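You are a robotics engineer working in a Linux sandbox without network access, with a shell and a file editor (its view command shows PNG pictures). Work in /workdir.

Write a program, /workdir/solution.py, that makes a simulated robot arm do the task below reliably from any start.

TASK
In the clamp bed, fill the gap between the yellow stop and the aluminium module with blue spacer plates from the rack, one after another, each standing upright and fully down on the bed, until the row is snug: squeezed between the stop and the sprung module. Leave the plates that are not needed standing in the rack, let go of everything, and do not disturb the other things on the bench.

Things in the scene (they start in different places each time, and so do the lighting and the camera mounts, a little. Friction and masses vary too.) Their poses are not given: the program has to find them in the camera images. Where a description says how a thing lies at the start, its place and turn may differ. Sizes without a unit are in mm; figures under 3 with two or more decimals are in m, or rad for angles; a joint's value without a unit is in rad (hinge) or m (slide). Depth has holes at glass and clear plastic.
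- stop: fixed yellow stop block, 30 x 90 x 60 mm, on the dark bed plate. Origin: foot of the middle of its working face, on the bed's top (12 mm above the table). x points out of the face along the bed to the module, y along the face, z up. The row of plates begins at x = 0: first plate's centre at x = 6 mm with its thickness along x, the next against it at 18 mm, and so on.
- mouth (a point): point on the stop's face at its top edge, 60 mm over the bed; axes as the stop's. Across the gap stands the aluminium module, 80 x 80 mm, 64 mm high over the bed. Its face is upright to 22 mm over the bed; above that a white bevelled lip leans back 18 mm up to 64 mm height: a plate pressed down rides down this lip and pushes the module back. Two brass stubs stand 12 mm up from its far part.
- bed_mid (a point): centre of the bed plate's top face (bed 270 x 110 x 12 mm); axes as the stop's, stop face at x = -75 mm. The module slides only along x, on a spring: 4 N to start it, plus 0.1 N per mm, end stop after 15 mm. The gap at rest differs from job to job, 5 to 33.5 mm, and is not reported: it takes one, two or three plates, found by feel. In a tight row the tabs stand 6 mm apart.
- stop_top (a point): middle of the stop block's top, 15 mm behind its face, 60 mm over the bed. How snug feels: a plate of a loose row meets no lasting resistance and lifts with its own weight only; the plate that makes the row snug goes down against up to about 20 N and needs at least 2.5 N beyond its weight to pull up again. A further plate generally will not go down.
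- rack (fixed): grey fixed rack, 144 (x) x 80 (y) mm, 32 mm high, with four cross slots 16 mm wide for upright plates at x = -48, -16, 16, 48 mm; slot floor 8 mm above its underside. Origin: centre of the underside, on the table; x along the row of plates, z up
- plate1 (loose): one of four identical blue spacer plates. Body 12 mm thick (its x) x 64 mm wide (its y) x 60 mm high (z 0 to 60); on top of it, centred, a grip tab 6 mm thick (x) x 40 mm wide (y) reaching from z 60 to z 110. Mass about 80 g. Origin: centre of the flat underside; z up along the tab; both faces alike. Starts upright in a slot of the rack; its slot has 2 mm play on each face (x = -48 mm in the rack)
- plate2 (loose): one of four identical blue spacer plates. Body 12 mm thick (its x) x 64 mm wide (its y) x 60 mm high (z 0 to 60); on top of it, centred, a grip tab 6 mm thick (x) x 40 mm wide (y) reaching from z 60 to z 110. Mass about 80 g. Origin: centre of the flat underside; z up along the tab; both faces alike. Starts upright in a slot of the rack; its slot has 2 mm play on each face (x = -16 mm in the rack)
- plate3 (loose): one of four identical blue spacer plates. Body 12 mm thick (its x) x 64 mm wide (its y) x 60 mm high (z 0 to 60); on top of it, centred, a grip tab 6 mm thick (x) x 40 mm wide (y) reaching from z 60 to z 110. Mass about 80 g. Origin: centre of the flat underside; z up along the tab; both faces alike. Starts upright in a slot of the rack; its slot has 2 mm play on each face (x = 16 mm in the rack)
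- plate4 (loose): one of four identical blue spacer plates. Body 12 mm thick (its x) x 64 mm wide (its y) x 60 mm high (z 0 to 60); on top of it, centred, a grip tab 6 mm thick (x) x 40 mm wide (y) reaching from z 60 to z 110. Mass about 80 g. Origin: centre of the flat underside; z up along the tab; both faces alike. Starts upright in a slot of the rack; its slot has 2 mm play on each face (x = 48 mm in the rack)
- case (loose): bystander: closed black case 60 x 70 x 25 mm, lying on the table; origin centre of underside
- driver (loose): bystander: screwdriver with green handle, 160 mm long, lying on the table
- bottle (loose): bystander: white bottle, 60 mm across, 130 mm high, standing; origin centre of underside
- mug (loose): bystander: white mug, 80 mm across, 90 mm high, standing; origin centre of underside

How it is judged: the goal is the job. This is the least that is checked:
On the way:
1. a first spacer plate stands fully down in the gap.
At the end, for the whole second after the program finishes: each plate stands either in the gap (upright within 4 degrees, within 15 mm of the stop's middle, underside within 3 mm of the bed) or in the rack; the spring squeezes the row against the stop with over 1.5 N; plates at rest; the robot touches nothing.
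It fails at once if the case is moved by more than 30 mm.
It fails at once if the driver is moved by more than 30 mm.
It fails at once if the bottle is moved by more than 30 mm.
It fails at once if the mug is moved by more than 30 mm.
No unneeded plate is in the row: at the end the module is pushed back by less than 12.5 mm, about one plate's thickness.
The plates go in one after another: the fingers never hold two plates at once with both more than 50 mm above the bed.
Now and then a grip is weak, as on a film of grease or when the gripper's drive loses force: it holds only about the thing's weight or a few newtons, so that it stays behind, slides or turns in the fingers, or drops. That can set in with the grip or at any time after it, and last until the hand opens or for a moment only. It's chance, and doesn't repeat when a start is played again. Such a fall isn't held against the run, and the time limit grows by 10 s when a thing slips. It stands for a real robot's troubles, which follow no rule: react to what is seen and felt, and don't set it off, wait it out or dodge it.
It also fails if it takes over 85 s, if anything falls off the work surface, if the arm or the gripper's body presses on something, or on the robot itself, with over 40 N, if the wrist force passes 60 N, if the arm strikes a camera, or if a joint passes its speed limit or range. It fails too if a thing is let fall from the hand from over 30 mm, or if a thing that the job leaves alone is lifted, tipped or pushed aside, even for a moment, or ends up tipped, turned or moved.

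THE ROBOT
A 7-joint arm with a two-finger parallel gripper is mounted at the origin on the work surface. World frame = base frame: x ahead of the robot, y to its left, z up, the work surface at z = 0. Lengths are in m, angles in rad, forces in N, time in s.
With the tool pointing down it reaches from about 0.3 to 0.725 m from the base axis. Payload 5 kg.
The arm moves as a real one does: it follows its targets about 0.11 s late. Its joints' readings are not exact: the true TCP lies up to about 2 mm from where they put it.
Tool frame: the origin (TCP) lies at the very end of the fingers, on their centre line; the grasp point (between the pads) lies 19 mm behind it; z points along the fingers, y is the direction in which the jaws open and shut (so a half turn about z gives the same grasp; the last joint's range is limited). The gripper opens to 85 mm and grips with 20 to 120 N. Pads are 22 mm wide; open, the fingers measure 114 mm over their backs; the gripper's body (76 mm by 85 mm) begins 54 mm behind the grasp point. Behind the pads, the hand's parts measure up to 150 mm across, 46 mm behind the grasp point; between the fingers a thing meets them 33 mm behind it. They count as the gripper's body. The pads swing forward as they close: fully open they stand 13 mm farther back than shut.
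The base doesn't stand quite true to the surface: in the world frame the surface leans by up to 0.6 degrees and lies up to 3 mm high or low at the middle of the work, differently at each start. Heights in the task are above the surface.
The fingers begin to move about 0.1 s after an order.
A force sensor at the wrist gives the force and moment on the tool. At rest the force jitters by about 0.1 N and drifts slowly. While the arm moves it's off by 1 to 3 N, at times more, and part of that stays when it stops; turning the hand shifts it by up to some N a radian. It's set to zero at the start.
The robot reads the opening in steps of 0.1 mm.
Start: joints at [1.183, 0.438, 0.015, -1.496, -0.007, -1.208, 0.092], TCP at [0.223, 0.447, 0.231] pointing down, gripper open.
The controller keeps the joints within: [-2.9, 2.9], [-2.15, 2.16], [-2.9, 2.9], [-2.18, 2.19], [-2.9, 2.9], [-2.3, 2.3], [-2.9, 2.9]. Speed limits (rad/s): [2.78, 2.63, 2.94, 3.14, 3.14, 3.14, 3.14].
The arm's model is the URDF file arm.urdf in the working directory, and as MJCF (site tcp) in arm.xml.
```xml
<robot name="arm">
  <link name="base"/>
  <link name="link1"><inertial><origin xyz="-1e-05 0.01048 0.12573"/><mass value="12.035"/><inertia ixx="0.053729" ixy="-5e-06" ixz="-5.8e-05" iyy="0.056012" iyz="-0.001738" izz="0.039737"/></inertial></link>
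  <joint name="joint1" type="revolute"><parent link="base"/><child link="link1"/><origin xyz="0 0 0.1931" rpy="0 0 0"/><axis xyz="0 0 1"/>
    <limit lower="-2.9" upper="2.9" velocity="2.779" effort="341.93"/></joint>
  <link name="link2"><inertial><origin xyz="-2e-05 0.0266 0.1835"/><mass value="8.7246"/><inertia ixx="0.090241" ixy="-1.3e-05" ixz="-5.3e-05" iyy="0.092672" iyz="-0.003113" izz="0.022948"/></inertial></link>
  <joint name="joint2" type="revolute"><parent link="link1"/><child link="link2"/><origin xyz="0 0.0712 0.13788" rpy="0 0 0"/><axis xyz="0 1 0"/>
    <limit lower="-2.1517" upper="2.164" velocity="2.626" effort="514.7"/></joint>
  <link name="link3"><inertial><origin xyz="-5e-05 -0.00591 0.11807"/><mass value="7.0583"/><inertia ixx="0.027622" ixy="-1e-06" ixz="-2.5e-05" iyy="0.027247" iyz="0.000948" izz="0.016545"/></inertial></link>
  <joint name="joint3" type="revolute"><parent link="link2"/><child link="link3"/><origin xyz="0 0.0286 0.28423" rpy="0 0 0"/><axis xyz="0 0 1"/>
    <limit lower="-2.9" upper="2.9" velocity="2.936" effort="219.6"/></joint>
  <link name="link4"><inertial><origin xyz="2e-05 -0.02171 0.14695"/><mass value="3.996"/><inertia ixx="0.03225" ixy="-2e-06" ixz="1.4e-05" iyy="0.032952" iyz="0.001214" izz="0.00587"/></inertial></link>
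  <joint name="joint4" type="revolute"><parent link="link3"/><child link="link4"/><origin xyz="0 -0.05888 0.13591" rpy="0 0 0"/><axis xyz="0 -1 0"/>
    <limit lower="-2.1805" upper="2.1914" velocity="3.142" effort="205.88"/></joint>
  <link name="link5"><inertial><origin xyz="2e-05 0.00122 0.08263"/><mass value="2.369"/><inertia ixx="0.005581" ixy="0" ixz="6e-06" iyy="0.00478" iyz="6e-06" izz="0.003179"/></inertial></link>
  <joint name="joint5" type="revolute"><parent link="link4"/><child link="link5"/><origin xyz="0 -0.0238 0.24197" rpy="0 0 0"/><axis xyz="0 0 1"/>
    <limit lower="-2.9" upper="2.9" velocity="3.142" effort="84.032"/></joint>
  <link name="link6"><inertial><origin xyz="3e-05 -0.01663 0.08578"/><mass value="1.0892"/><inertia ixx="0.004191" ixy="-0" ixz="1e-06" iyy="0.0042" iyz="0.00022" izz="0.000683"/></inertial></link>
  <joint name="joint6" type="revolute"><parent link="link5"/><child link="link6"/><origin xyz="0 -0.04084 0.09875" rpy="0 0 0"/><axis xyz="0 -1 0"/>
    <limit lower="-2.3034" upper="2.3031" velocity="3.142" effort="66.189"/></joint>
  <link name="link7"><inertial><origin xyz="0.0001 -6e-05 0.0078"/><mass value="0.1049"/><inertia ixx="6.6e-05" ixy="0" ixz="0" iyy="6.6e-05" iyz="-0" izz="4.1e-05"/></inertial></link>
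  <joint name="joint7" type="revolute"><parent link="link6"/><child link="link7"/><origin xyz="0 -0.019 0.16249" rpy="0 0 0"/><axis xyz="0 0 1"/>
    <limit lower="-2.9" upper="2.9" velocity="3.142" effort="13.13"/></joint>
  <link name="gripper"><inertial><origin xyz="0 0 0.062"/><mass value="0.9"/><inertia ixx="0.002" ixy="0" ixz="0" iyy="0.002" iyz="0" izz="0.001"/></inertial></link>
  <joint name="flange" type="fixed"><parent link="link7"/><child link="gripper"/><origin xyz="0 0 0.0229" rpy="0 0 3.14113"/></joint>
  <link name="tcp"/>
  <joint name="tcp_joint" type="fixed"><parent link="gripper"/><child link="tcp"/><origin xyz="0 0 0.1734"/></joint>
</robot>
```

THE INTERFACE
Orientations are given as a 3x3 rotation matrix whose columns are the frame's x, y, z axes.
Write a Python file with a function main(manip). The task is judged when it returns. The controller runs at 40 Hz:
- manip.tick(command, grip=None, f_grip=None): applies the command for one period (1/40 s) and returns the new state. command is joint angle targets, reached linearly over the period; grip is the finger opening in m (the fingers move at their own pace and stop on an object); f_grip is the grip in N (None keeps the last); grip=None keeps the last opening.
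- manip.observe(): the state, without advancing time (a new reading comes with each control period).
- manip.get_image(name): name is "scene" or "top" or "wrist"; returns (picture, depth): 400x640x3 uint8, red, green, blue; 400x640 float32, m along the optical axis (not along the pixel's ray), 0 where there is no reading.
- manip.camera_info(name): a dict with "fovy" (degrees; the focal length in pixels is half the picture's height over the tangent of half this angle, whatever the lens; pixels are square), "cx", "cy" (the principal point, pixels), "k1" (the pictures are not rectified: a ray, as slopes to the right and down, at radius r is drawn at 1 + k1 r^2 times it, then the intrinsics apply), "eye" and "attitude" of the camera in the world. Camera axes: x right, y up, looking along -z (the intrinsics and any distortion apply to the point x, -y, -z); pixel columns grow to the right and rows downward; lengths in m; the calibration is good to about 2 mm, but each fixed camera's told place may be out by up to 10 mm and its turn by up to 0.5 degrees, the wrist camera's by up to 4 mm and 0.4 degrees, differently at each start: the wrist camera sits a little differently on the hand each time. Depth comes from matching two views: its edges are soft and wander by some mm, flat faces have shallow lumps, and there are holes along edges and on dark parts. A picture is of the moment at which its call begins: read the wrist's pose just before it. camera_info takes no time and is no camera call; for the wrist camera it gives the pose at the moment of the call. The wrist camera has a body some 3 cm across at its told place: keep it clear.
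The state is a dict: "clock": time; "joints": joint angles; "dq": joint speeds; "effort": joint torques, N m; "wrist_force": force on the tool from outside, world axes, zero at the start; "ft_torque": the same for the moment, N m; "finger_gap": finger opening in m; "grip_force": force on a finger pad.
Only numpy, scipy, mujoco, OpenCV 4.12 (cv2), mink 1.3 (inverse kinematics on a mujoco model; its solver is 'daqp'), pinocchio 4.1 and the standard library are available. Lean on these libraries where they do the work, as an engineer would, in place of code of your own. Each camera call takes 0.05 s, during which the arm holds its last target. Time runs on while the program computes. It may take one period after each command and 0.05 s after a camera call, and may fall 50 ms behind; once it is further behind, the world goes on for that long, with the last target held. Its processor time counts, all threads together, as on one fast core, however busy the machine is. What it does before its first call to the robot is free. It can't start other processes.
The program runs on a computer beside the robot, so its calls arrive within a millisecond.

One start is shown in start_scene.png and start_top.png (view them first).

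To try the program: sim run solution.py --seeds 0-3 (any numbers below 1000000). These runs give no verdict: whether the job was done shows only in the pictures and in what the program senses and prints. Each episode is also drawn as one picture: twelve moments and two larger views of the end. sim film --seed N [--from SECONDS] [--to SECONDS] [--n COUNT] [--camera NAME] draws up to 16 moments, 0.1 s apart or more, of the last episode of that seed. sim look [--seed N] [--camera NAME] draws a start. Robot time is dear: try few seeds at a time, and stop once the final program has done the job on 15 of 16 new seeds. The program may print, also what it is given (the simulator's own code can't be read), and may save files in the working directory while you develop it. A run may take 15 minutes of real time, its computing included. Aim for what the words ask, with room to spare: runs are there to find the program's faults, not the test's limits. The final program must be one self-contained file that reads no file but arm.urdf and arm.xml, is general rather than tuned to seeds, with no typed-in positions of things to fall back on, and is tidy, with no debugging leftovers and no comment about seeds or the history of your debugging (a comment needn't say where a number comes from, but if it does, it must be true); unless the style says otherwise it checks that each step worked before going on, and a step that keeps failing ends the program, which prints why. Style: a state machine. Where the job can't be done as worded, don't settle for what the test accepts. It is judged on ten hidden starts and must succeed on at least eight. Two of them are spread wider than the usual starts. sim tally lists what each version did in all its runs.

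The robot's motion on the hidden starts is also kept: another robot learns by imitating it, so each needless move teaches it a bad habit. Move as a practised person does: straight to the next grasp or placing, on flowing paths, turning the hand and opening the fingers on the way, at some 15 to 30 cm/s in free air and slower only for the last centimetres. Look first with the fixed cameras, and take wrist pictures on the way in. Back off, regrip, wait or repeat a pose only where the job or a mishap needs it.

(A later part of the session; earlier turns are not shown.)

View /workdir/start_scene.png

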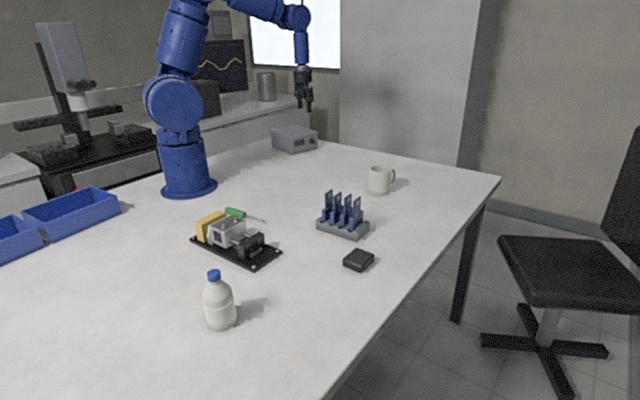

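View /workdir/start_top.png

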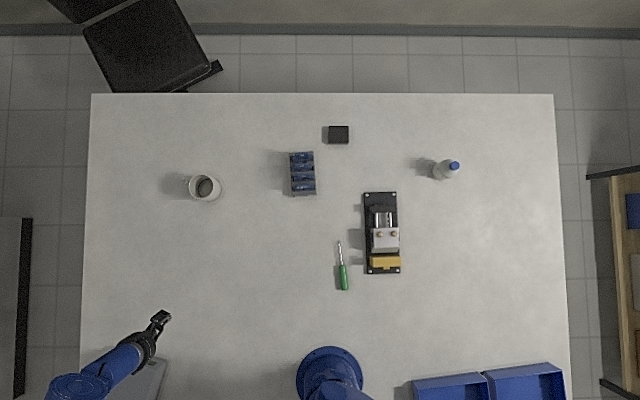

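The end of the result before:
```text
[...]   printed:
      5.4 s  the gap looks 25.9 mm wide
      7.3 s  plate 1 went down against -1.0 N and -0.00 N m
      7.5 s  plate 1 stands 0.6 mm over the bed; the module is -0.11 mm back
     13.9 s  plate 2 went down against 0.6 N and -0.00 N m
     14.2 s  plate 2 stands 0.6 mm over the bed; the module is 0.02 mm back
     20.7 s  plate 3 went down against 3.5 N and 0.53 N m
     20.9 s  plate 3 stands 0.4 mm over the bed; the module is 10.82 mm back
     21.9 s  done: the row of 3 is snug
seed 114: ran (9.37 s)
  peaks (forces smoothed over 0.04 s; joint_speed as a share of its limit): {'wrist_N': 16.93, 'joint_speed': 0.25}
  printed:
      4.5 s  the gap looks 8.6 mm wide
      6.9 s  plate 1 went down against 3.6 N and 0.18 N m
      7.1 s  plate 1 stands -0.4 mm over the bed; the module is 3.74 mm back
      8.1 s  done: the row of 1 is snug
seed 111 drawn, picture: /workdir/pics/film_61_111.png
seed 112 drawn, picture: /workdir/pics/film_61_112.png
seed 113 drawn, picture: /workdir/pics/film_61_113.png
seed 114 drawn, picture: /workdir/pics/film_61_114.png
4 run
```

```bash
cd /workdir && sim run solution.py --seeds 115-118
```

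```text
seed 115: ran (17.4 s)
  peaks (forces smoothed over 0.04 s; joint_speed as a share of its limit): {'wrist_N': 25.85, 'joint_speed': 0.24}
  printed:
      5.1 s  the gap looks 17.7 mm wide
      7.3 s  plate 1 went down against 0.2 N and -0.00 N m
      7.5 s  plate 1 stands 0.1 mm over the bed; the module is 0.00 mm back
     14.9 s  plate 2 went down against 2.3 N and 1.08 N m
     15.1 s  plate 2 stands -0.0 mm over the bed; the module is 6.73 mm back
     16.1 s  done: the row of 2 is snug
seed 116: ran (19.2 s)
  peaks (forces smoothed over 0.04 s; joint_speed as a share of its limit): {'wrist_N': 26.99, 'joint_speed': 0.28}
  printed:
      6.5 s  the gap looks 20.0 mm wide
      8.7 s  plate 1 went down against 0.7 N and -0.01 N m
      8.9 s  plate 1 stands 0.3 mm over the bed; the module is 0.00 mm back
     16.7 s  plate 2 went down against 3.4 N and 0.46 N m
     16.9 s  plate 2 stands 0.3 mm over the bed; the module is 4.75 mm back
     17.9 s  done: the row of 2 is snug
seed 117: ran (16.95 s)
  peaks (forces smoothed over 0.04 s; joint_speed as a share of its limit): {'wrist_N': 28.83, 'joint_speed': 0.27}
  printed:
      5.6 s  the gap looks 21.4 mm wide
      7.7 s  plate 1 went down against -0.3 N and -0.00 N m
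      7.9 s  plate 1 stands 0.2 mm over the bed; the module is 0.16 mm back
     14.5 s  plate 2 went down against 2.6 N and 0.65 N m
     14.7 s  plate 2 stands 0.6 mm over the bed; the module is 3.17 mm back
     15.7 s  done: the row of 2 is snug
seed 118: ran (27.42 s)
  peaks (forces smoothed over 0.04 s; joint_speed as a share of its limit): {'wrist_N': 30.53, 'joint_speed': 0.24}
  printed:
      5.1 s  the gap looks 29.9 mm wide
      7.4 s  plate 1 went down against 0.7 N and -0.00 N m
      7.6 s  plate 1 stands 0.0 mm over the bed; the module is 0.20 mm back
     16.1 s  plate 2 went down against 0.7 N and -0.01 N m
     16.3 s  plate 2 stands -0.0 mm over the bed; the module is 0.05 mm back
     24.9 s  plate 3 went down against 2.7 N and 1.16 N m
     25.1 s  plate 3 stands 0.1 mm over the bed; the module is 6.05 mm back
     26.1 s  done: the row of 3 is snug
seed 115 drawn, picture: /workdir/pics/film_65_115.png
seed 116 drawn, picture: /workdir/pics/film_65_116.png
seed 117 drawn, picture: /workdir/pics/film_65_117.png
seed 118 drawn, picture: /workdir/pics/film_65_118.png
4 run
```

```bash
cd /workdir && sim run solution.py --seeds 119-122
```

```text
seed 119: ran (27.05 s)
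  peaks (forces smoothed over 0.04 s; joint_speed as a share of its limit): {'wrist_N': 23.45, 'joint_speed': 0.24}
  printed:
      6.3 s  the gap looks 32.4 mm wide
      8.2 s  plate 1 went down against 0.0 N and -0.00 N m
      8.4 s  plate 1 stands 0.6 mm over the bed; the module is -0.22 mm back
     16.4 s  plate 2 went down against 0.5 N and 0.00 N m
     16.6 s  plate 2 stands 0.5 mm over the bed; the module is 0.14 mm back
     24.6 s  plate 3 went down against 2.5 N and 1.22 N m
     24.8 s  plate 3 stands 0.5 mm over the bed; the module is 3.14 mm back
     25.8 s  done: the row of 3 is snug
seed 120: ran (21.82 s)
  peaks (forces smoothed over 0.04 s; joint_speed as a share of its limit): {'wrist_N': 21.88, 'joint_speed': 0.27}
  printed:
      4.6 s  the plate slipped from the fingers
      5.2 s  the plate leans by 0 degrees; gripping it across 40 mm
      9.2 s  the gap looks 24.1 mm wide
     11.3 s  plate 1 went down against 1.1 N and -0.02 N m
     11.5 s  plate 1 stands 0.4 mm over the bed; the module is -0.14 mm back
     19.4 s  plate 2 went down against 3.4 N and 0.48 N m
     19.6 s  plate 2 stands 0.5 mm over the bed; the module is 0.77 mm back
     20.5 s  done: the row of 2 is snug
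seed 121: ran (9.95 s)
  peaks (forces smoothed over 0.04 s; joint_speed as a share of its limit): {'wrist_N': 27.24, 'joint_speed': 0.27}
  printed:
      5.2 s  the gap looks 6.0 mm wide
      7.5 s  plate 1 went down against 4.7 N and 0.31 N m
      7.7 s  plate 1 stands 0.2 mm over the bed; the module is 6.64 mm back
      8.7 s  done: the row of 1 is snug
seed 122: ran (25.32 s)
  peaks (forces smoothed over 0.04 s; joint_speed as a share of its limit): {'wrist_N': 25.87, 'joint_speed': 0.27}
  printed:
      5.9 s  the gap looks 30.8 mm wide
      8.2 s  plate 1 went down against 0.4 N and -0.01 N m
      8.4 s  plate 1 stands -0.4 mm over the bed; the module is 0.02 mm back
     15.5 s  plate 2 went down against -0.4 N and -0.01 N m
     15.7 s  plate 2 stands -0.4 mm over the bed; the module is 0.13 mm back
     22.9 s  plate 3 went down against 3.1 N and 0.51 N m
     23.1 s  plate 3 stands -0.4 mm over the bed; the module is 4.58 mm back
     24.0 s  done: the row of 3 is snug
seed 119 drawn, picture: /workdir/pics/film_69_119.png
seed 120 drawn, picture: /workdir/pics/film_69_120.png
seed 121 drawn, picture: /workdir/pics/film_69_121.png
seed 122 drawn, picture: /workdir/pics/film_69_122.png
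4 run
```

```bash
cd /workdir && sim run solution.py --seeds 123-126
```

```text
seed 123: ran (21.75 s)
  peaks (forces smoothed over 0.04 s; joint_speed as a share of its limit): {'wrist_N': 28.49, 'joint_speed': 0.23}
  printed:
      4.5 s  the gap looks 31.0 mm wide
      6.8 s  plate 1 went down against -0.2 N and -0.02 N m
      7.0 s  plate 1 stands 0.0 mm over the bed; the module is 0.08 mm back
     13.0 s  plate 2 went down against 0.8 N and -0.01 N m
     13.2 s  plate 2 stands 0.1 mm over the bed; the module is 0.09 mm back
     19.3 s  plate 3 went down against 1.8 N and 0.84 N m
     19.5 s  plate 3 stands 0.1 mm over the bed; the module is 5.86 mm back
     20.4 s  done: the row of 3 is snug
seed 124: ran (19.67 s)
  peaks (forces smoothed over 0.04 s; joint_speed as a share of its limit): {'wrist_N': 28.44, 'joint_speed': 0.24}
  printed:
      5.7 s  the end of the row was not made out
      6.2 s  the gap looks 15.3 mm wide
      8.4 s  plate 1 went down against -0.1 N and 0.01 N m
      8.6 s  plate 1 stands -0.2 mm over the bed; the module is -0.29 mm back
     17.2 s  plate 2 went down against 4.3 N and -0.14 N m
     17.4 s  plate 2 stands -0.2 mm over the bed; the module is 9.24 mm back
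     18.4 s  done: the row of 2 is snug
seed 125: ran (10.7 s)
  peaks (forces smoothed over 0.04 s; joint_speed as a share of its limit): {'wrist_N': 28.9, 'joint_speed': 0.3}
  printed:
      6.0 s  the gap looks 8.7 mm wide
      8.2 s  plate 1 went down against 3.9 N and -0.13 N m
      8.4 s  plate 1 stands 0.2 mm over the bed; the module is 4.37 mm back
      9.4 s  done: the row of 1 is snug
seed 126: ran (10.52 s)
  peaks (forces smoothed over 0.04 s; joint_speed as a share of its limit): {'wrist_N': 28.21, 'joint_speed': 0.26}
  printed:
      5.9 s  the gap looks 8.9 mm wide
      8.1 s  plate 1 went down against 2.2 N and 0.40 N m
      8.2 s  plate 1 stands 0.2 mm over the bed; the module is 3.32 mm back
      9.2 s  done: the row of 1 is snug
seed 123 drawn, picture: /workdir/pics/film_73_123.png
seed 124 drawn, picture: /workdir/pics/film_73_124.png
seed 125 drawn, picture: /workdir/pics/film_73_125.png
seed 126 drawn, picture: /workdir/pics/film_73_126.png
4 run
```

```bash
cd /workdir && python - <<'E'
import cv2,glob,numpy as np
for k,r in enumerate((range(111,119),range(119,127))):
    T=[]
    for s in r:
        f=sorted(glob.glob(f'pics/film_*_{s}.png'))[-1]; im=cv2.imread(f)
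        w=im[675:1050,120:480]; t=cv2.resize(im[790:1040,720:1100],(570,375))
        x=np.hstack([w,t]); cv2.putText(x,str(s),(5,25),0,.9,(0,0,255),2); T.append(x)
    cv2.imwrite(f'e{k}.png',np.vstack([np.hstack(T[i:i+2]) for i in range(0,8,2)]))
E
```

View /workdir/e0.png

View /workdir/e1.png

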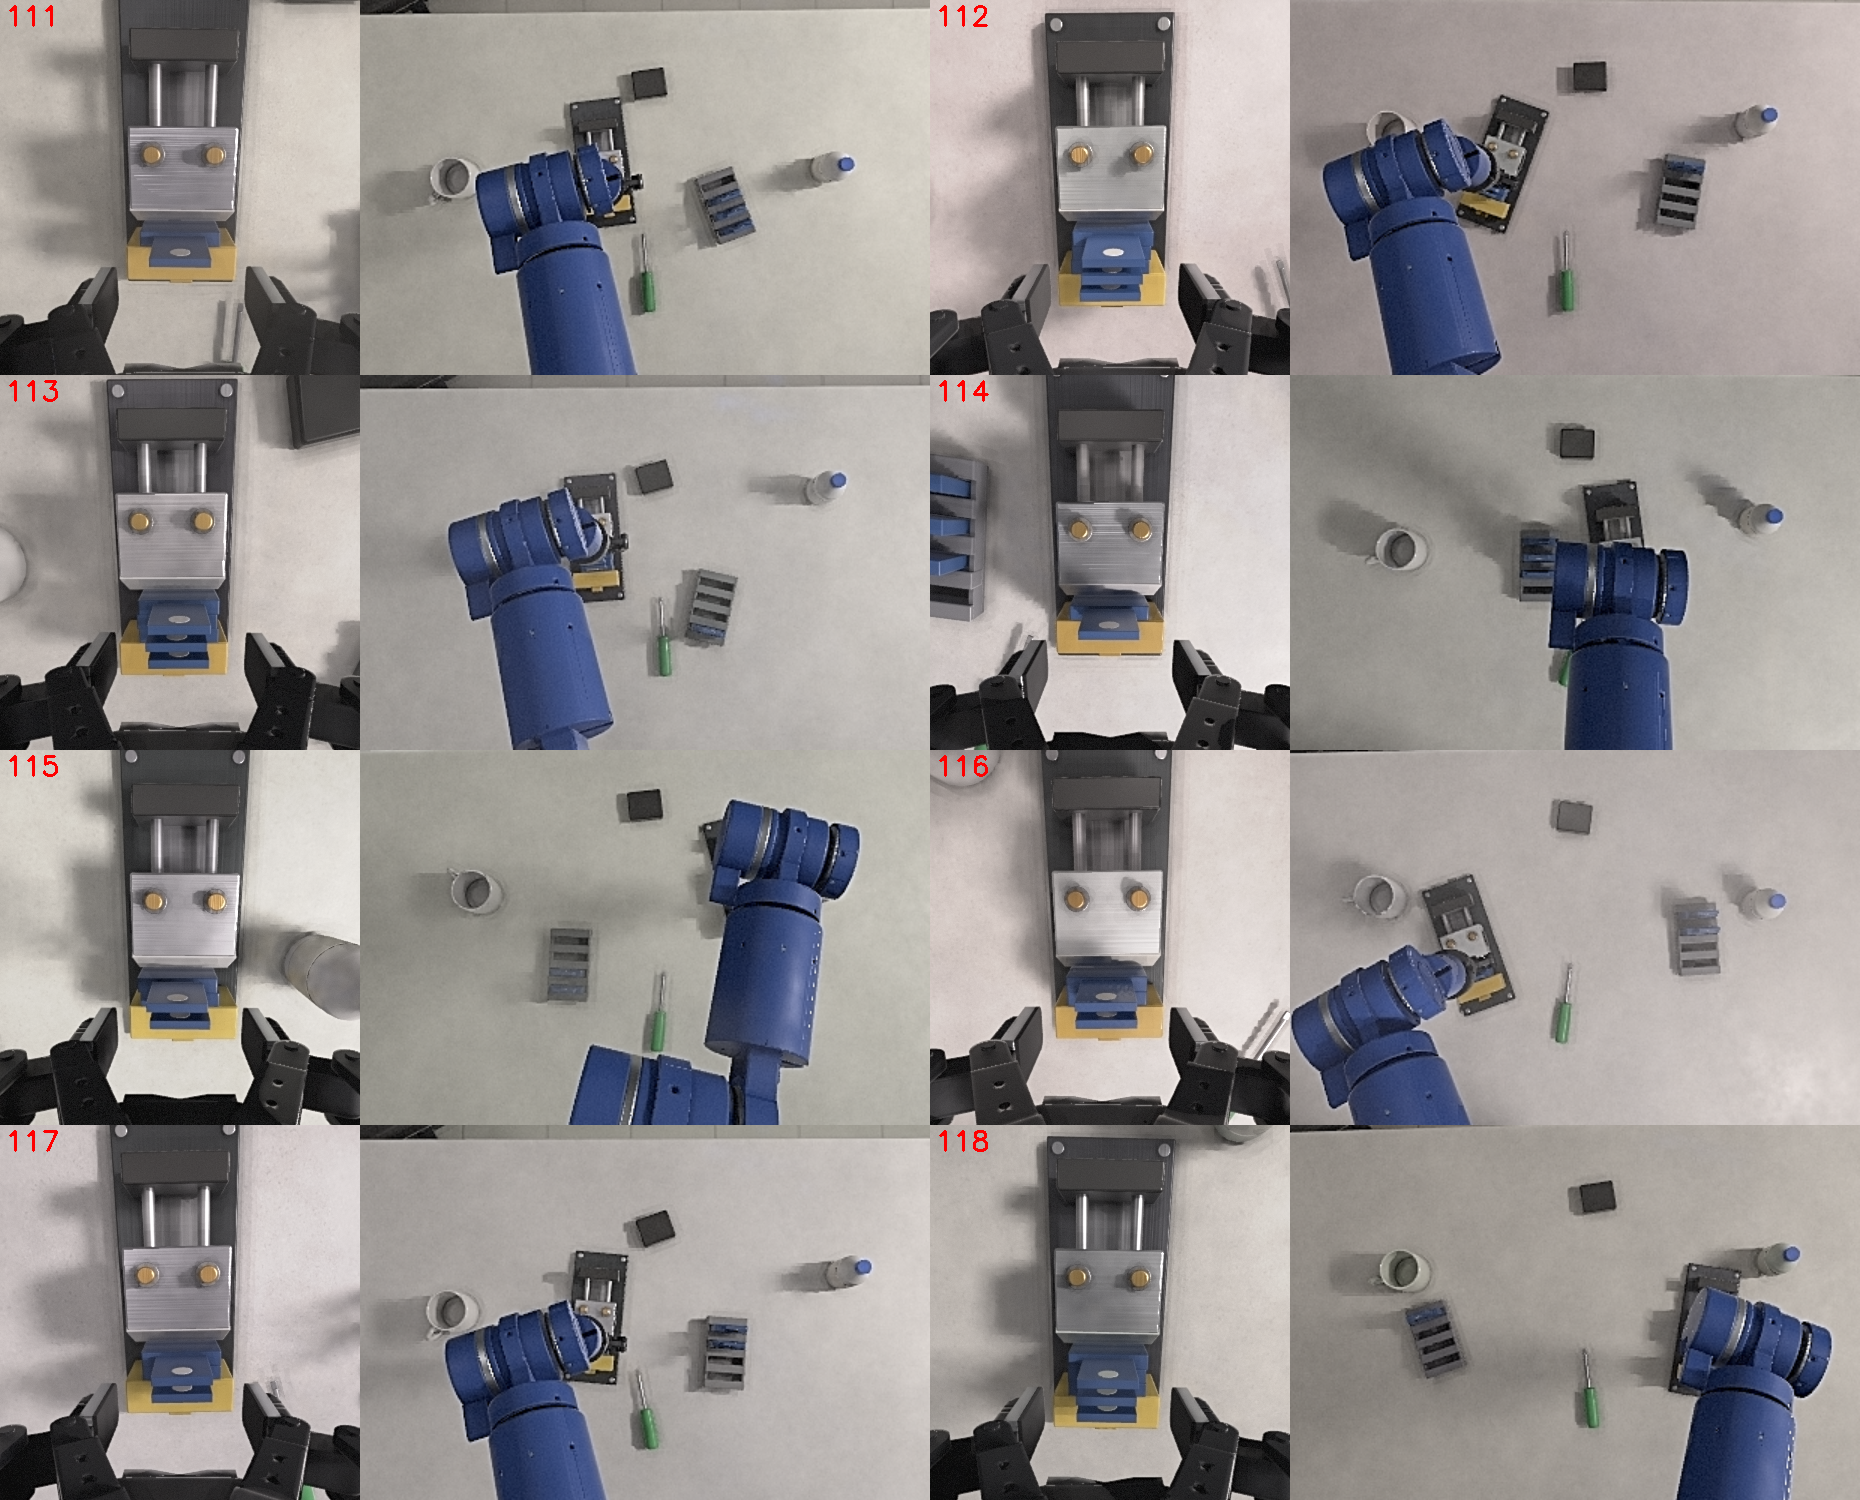

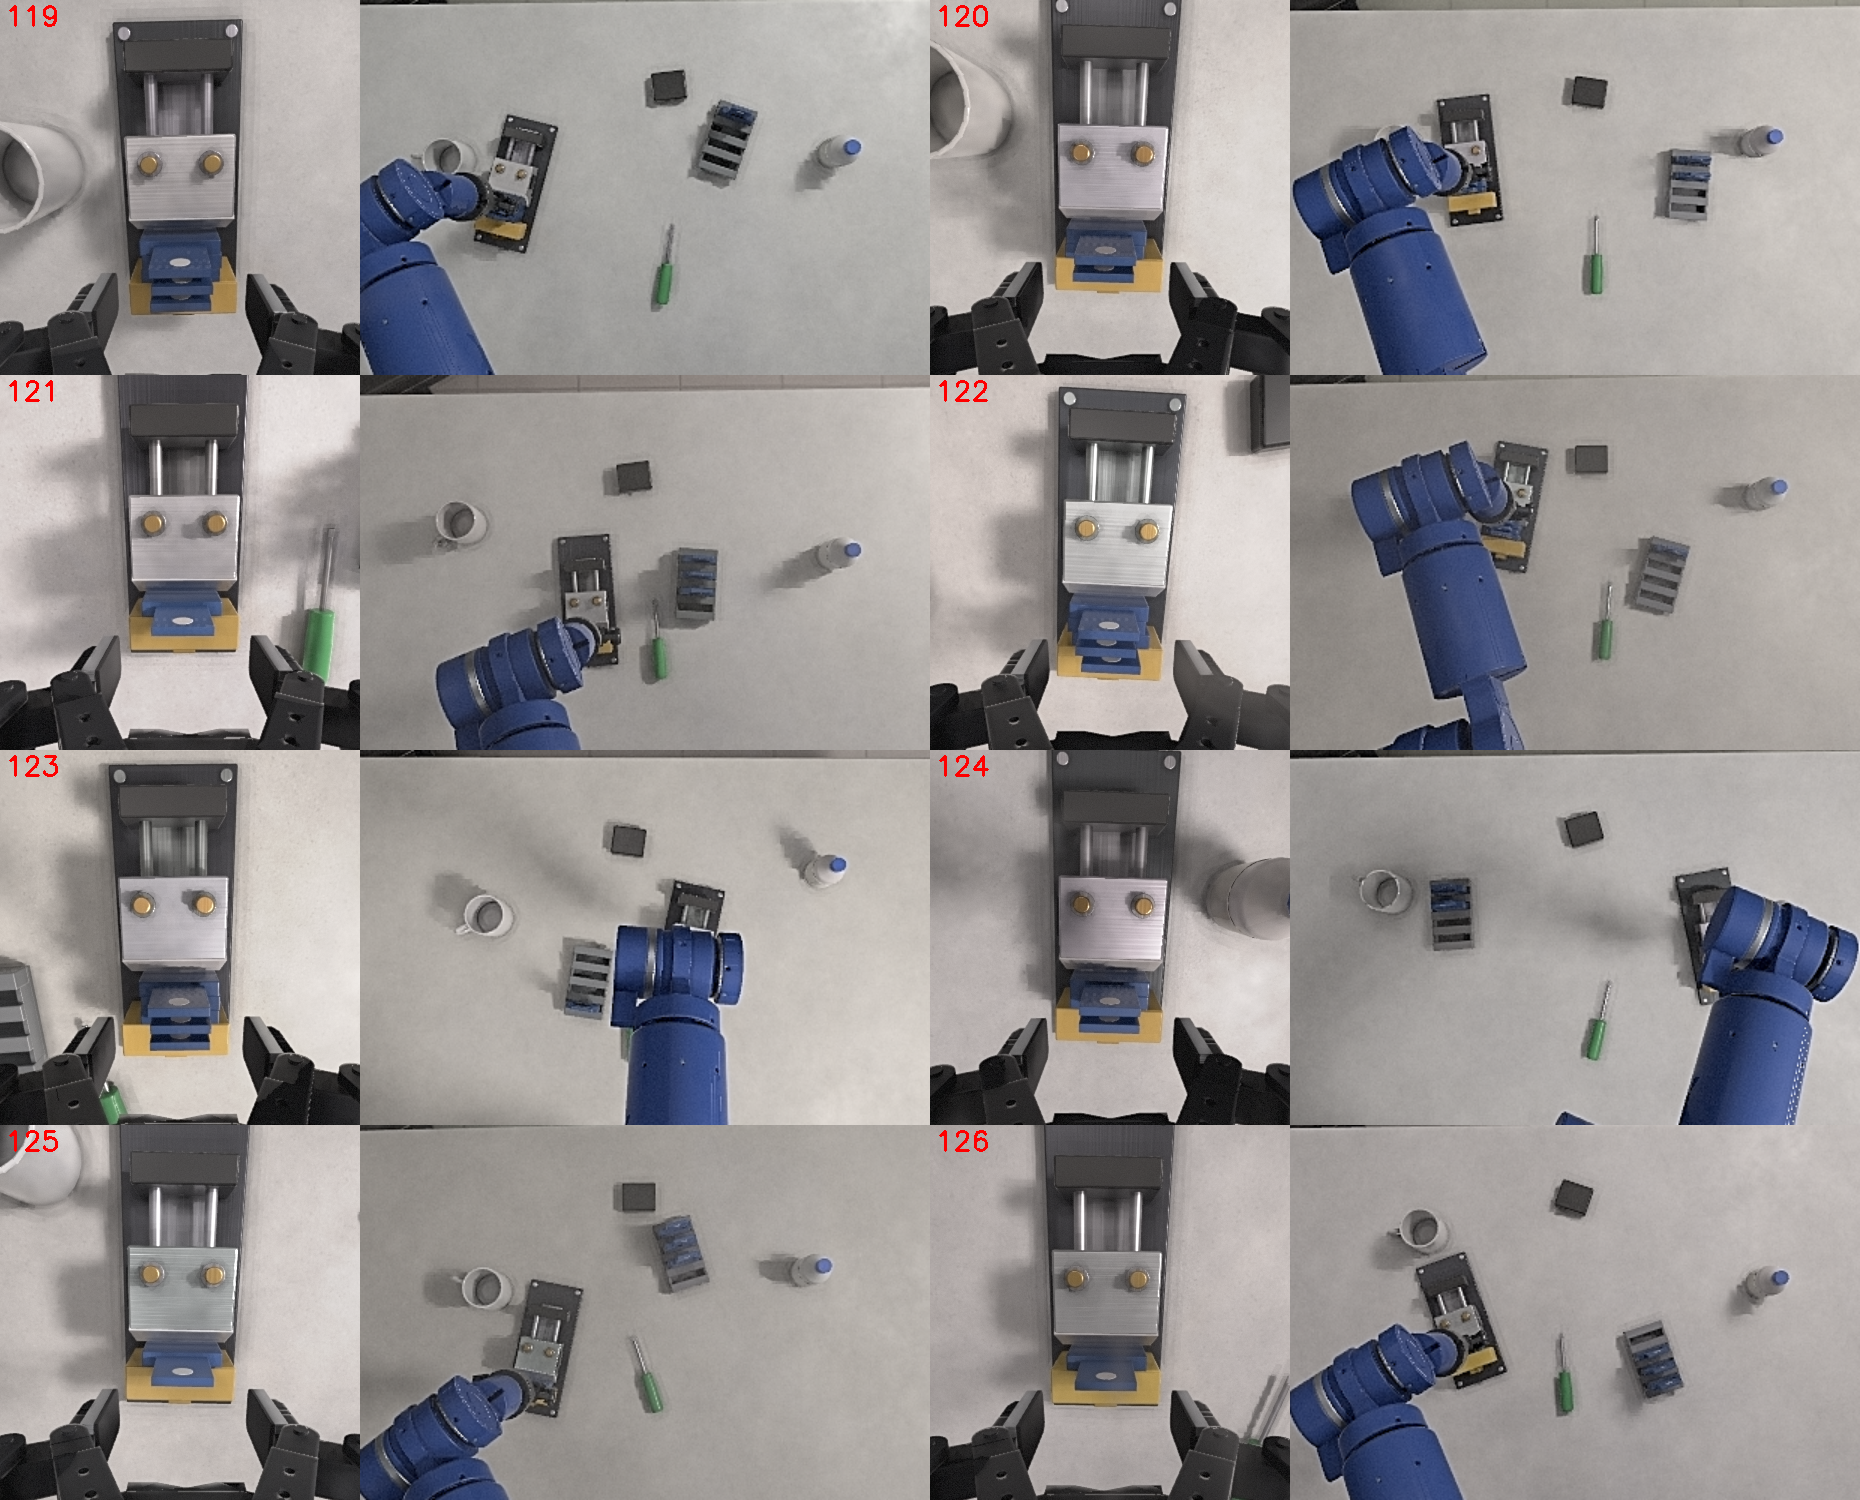

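```bash
cd /workdir && sim tally | tail -50; awk 'length>120' solution.py | wc -l; grep -n "open(\|import " solution.py | grep -v "arm.open\|def open"
```

```text
versions 1-10: 29 runs
version 11, dev.py: 2 runs, on seeds 1,3; peak wrist force 27 N, highest fall 0 mm, largest shift of a thing to be left alone 0 mm
version 12, dev.py: 3 runs, on seeds 1,3,6; peak wrist force 58 N, highest fall 0 mm, largest shift of a thing to be left alone 0 mm
version 13, dev.py: 2 runs, on seeds 1,6; peak wrist force 26 N, highest fall 0 mm, largest shift of a thing to be left alone 0 mm
version 14, dev.py: 2 runs, on seeds 7-8; peak wrist force 62 N, highest fall 10 mm, largest shift of a thing to be left alone 0 mm
version 15, dev.py: 2 runs, on seeds 8-9; peak wrist force 22 N, highest fall 12 mm, largest shift of a thing to be left alone 0 mm
version 16, solution.py: 4 runs, on seeds 100-103; peak wrist force 55 N, highest fall 0 mm, largest shift of a thing to be left alone 0 mm
version 17, dev.py: 2 runs, on seeds 102-103; peak wrist force 63 N, highest fall 0 mm, largest shift of a thing to be left alone 0 mm
version 18, dev.py: 2 runs, on seeds 102-103; peak wrist force 29 N, highest fall 0 mm, largest shift of a thing to be left alone 0 mm
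version 19, solution.py: 4 runs, on seeds 104-107; peak wrist force 33 N, highest fall 0 mm, largest shift of a thing to be left alone 0 mm
version 20, dev.py: 1 runs, on seeds 104; peak wrist force 18 N, highest fall 0 mm, largest shift of a thing to be left alone 0 mm
version 21, solution.py: 4 runs, on seeds 104,108-110; peak wrist force 31 N, highest fall 0 mm, largest shift of a thing to be left alone 0 mm
version 22, solution.py as it stands: 16 runs, on seeds 111-126; peak wrist force 30 N, highest fall 0 mm, largest shift of a thing to be left alone 0 mm
0
13:from collections import Counter, deque
14:from itertools import cycle, product
16:import cv2
17:import mink
18:import mujoco
19:import numpy as np
20:from scipy.spatial import cKDTree
```

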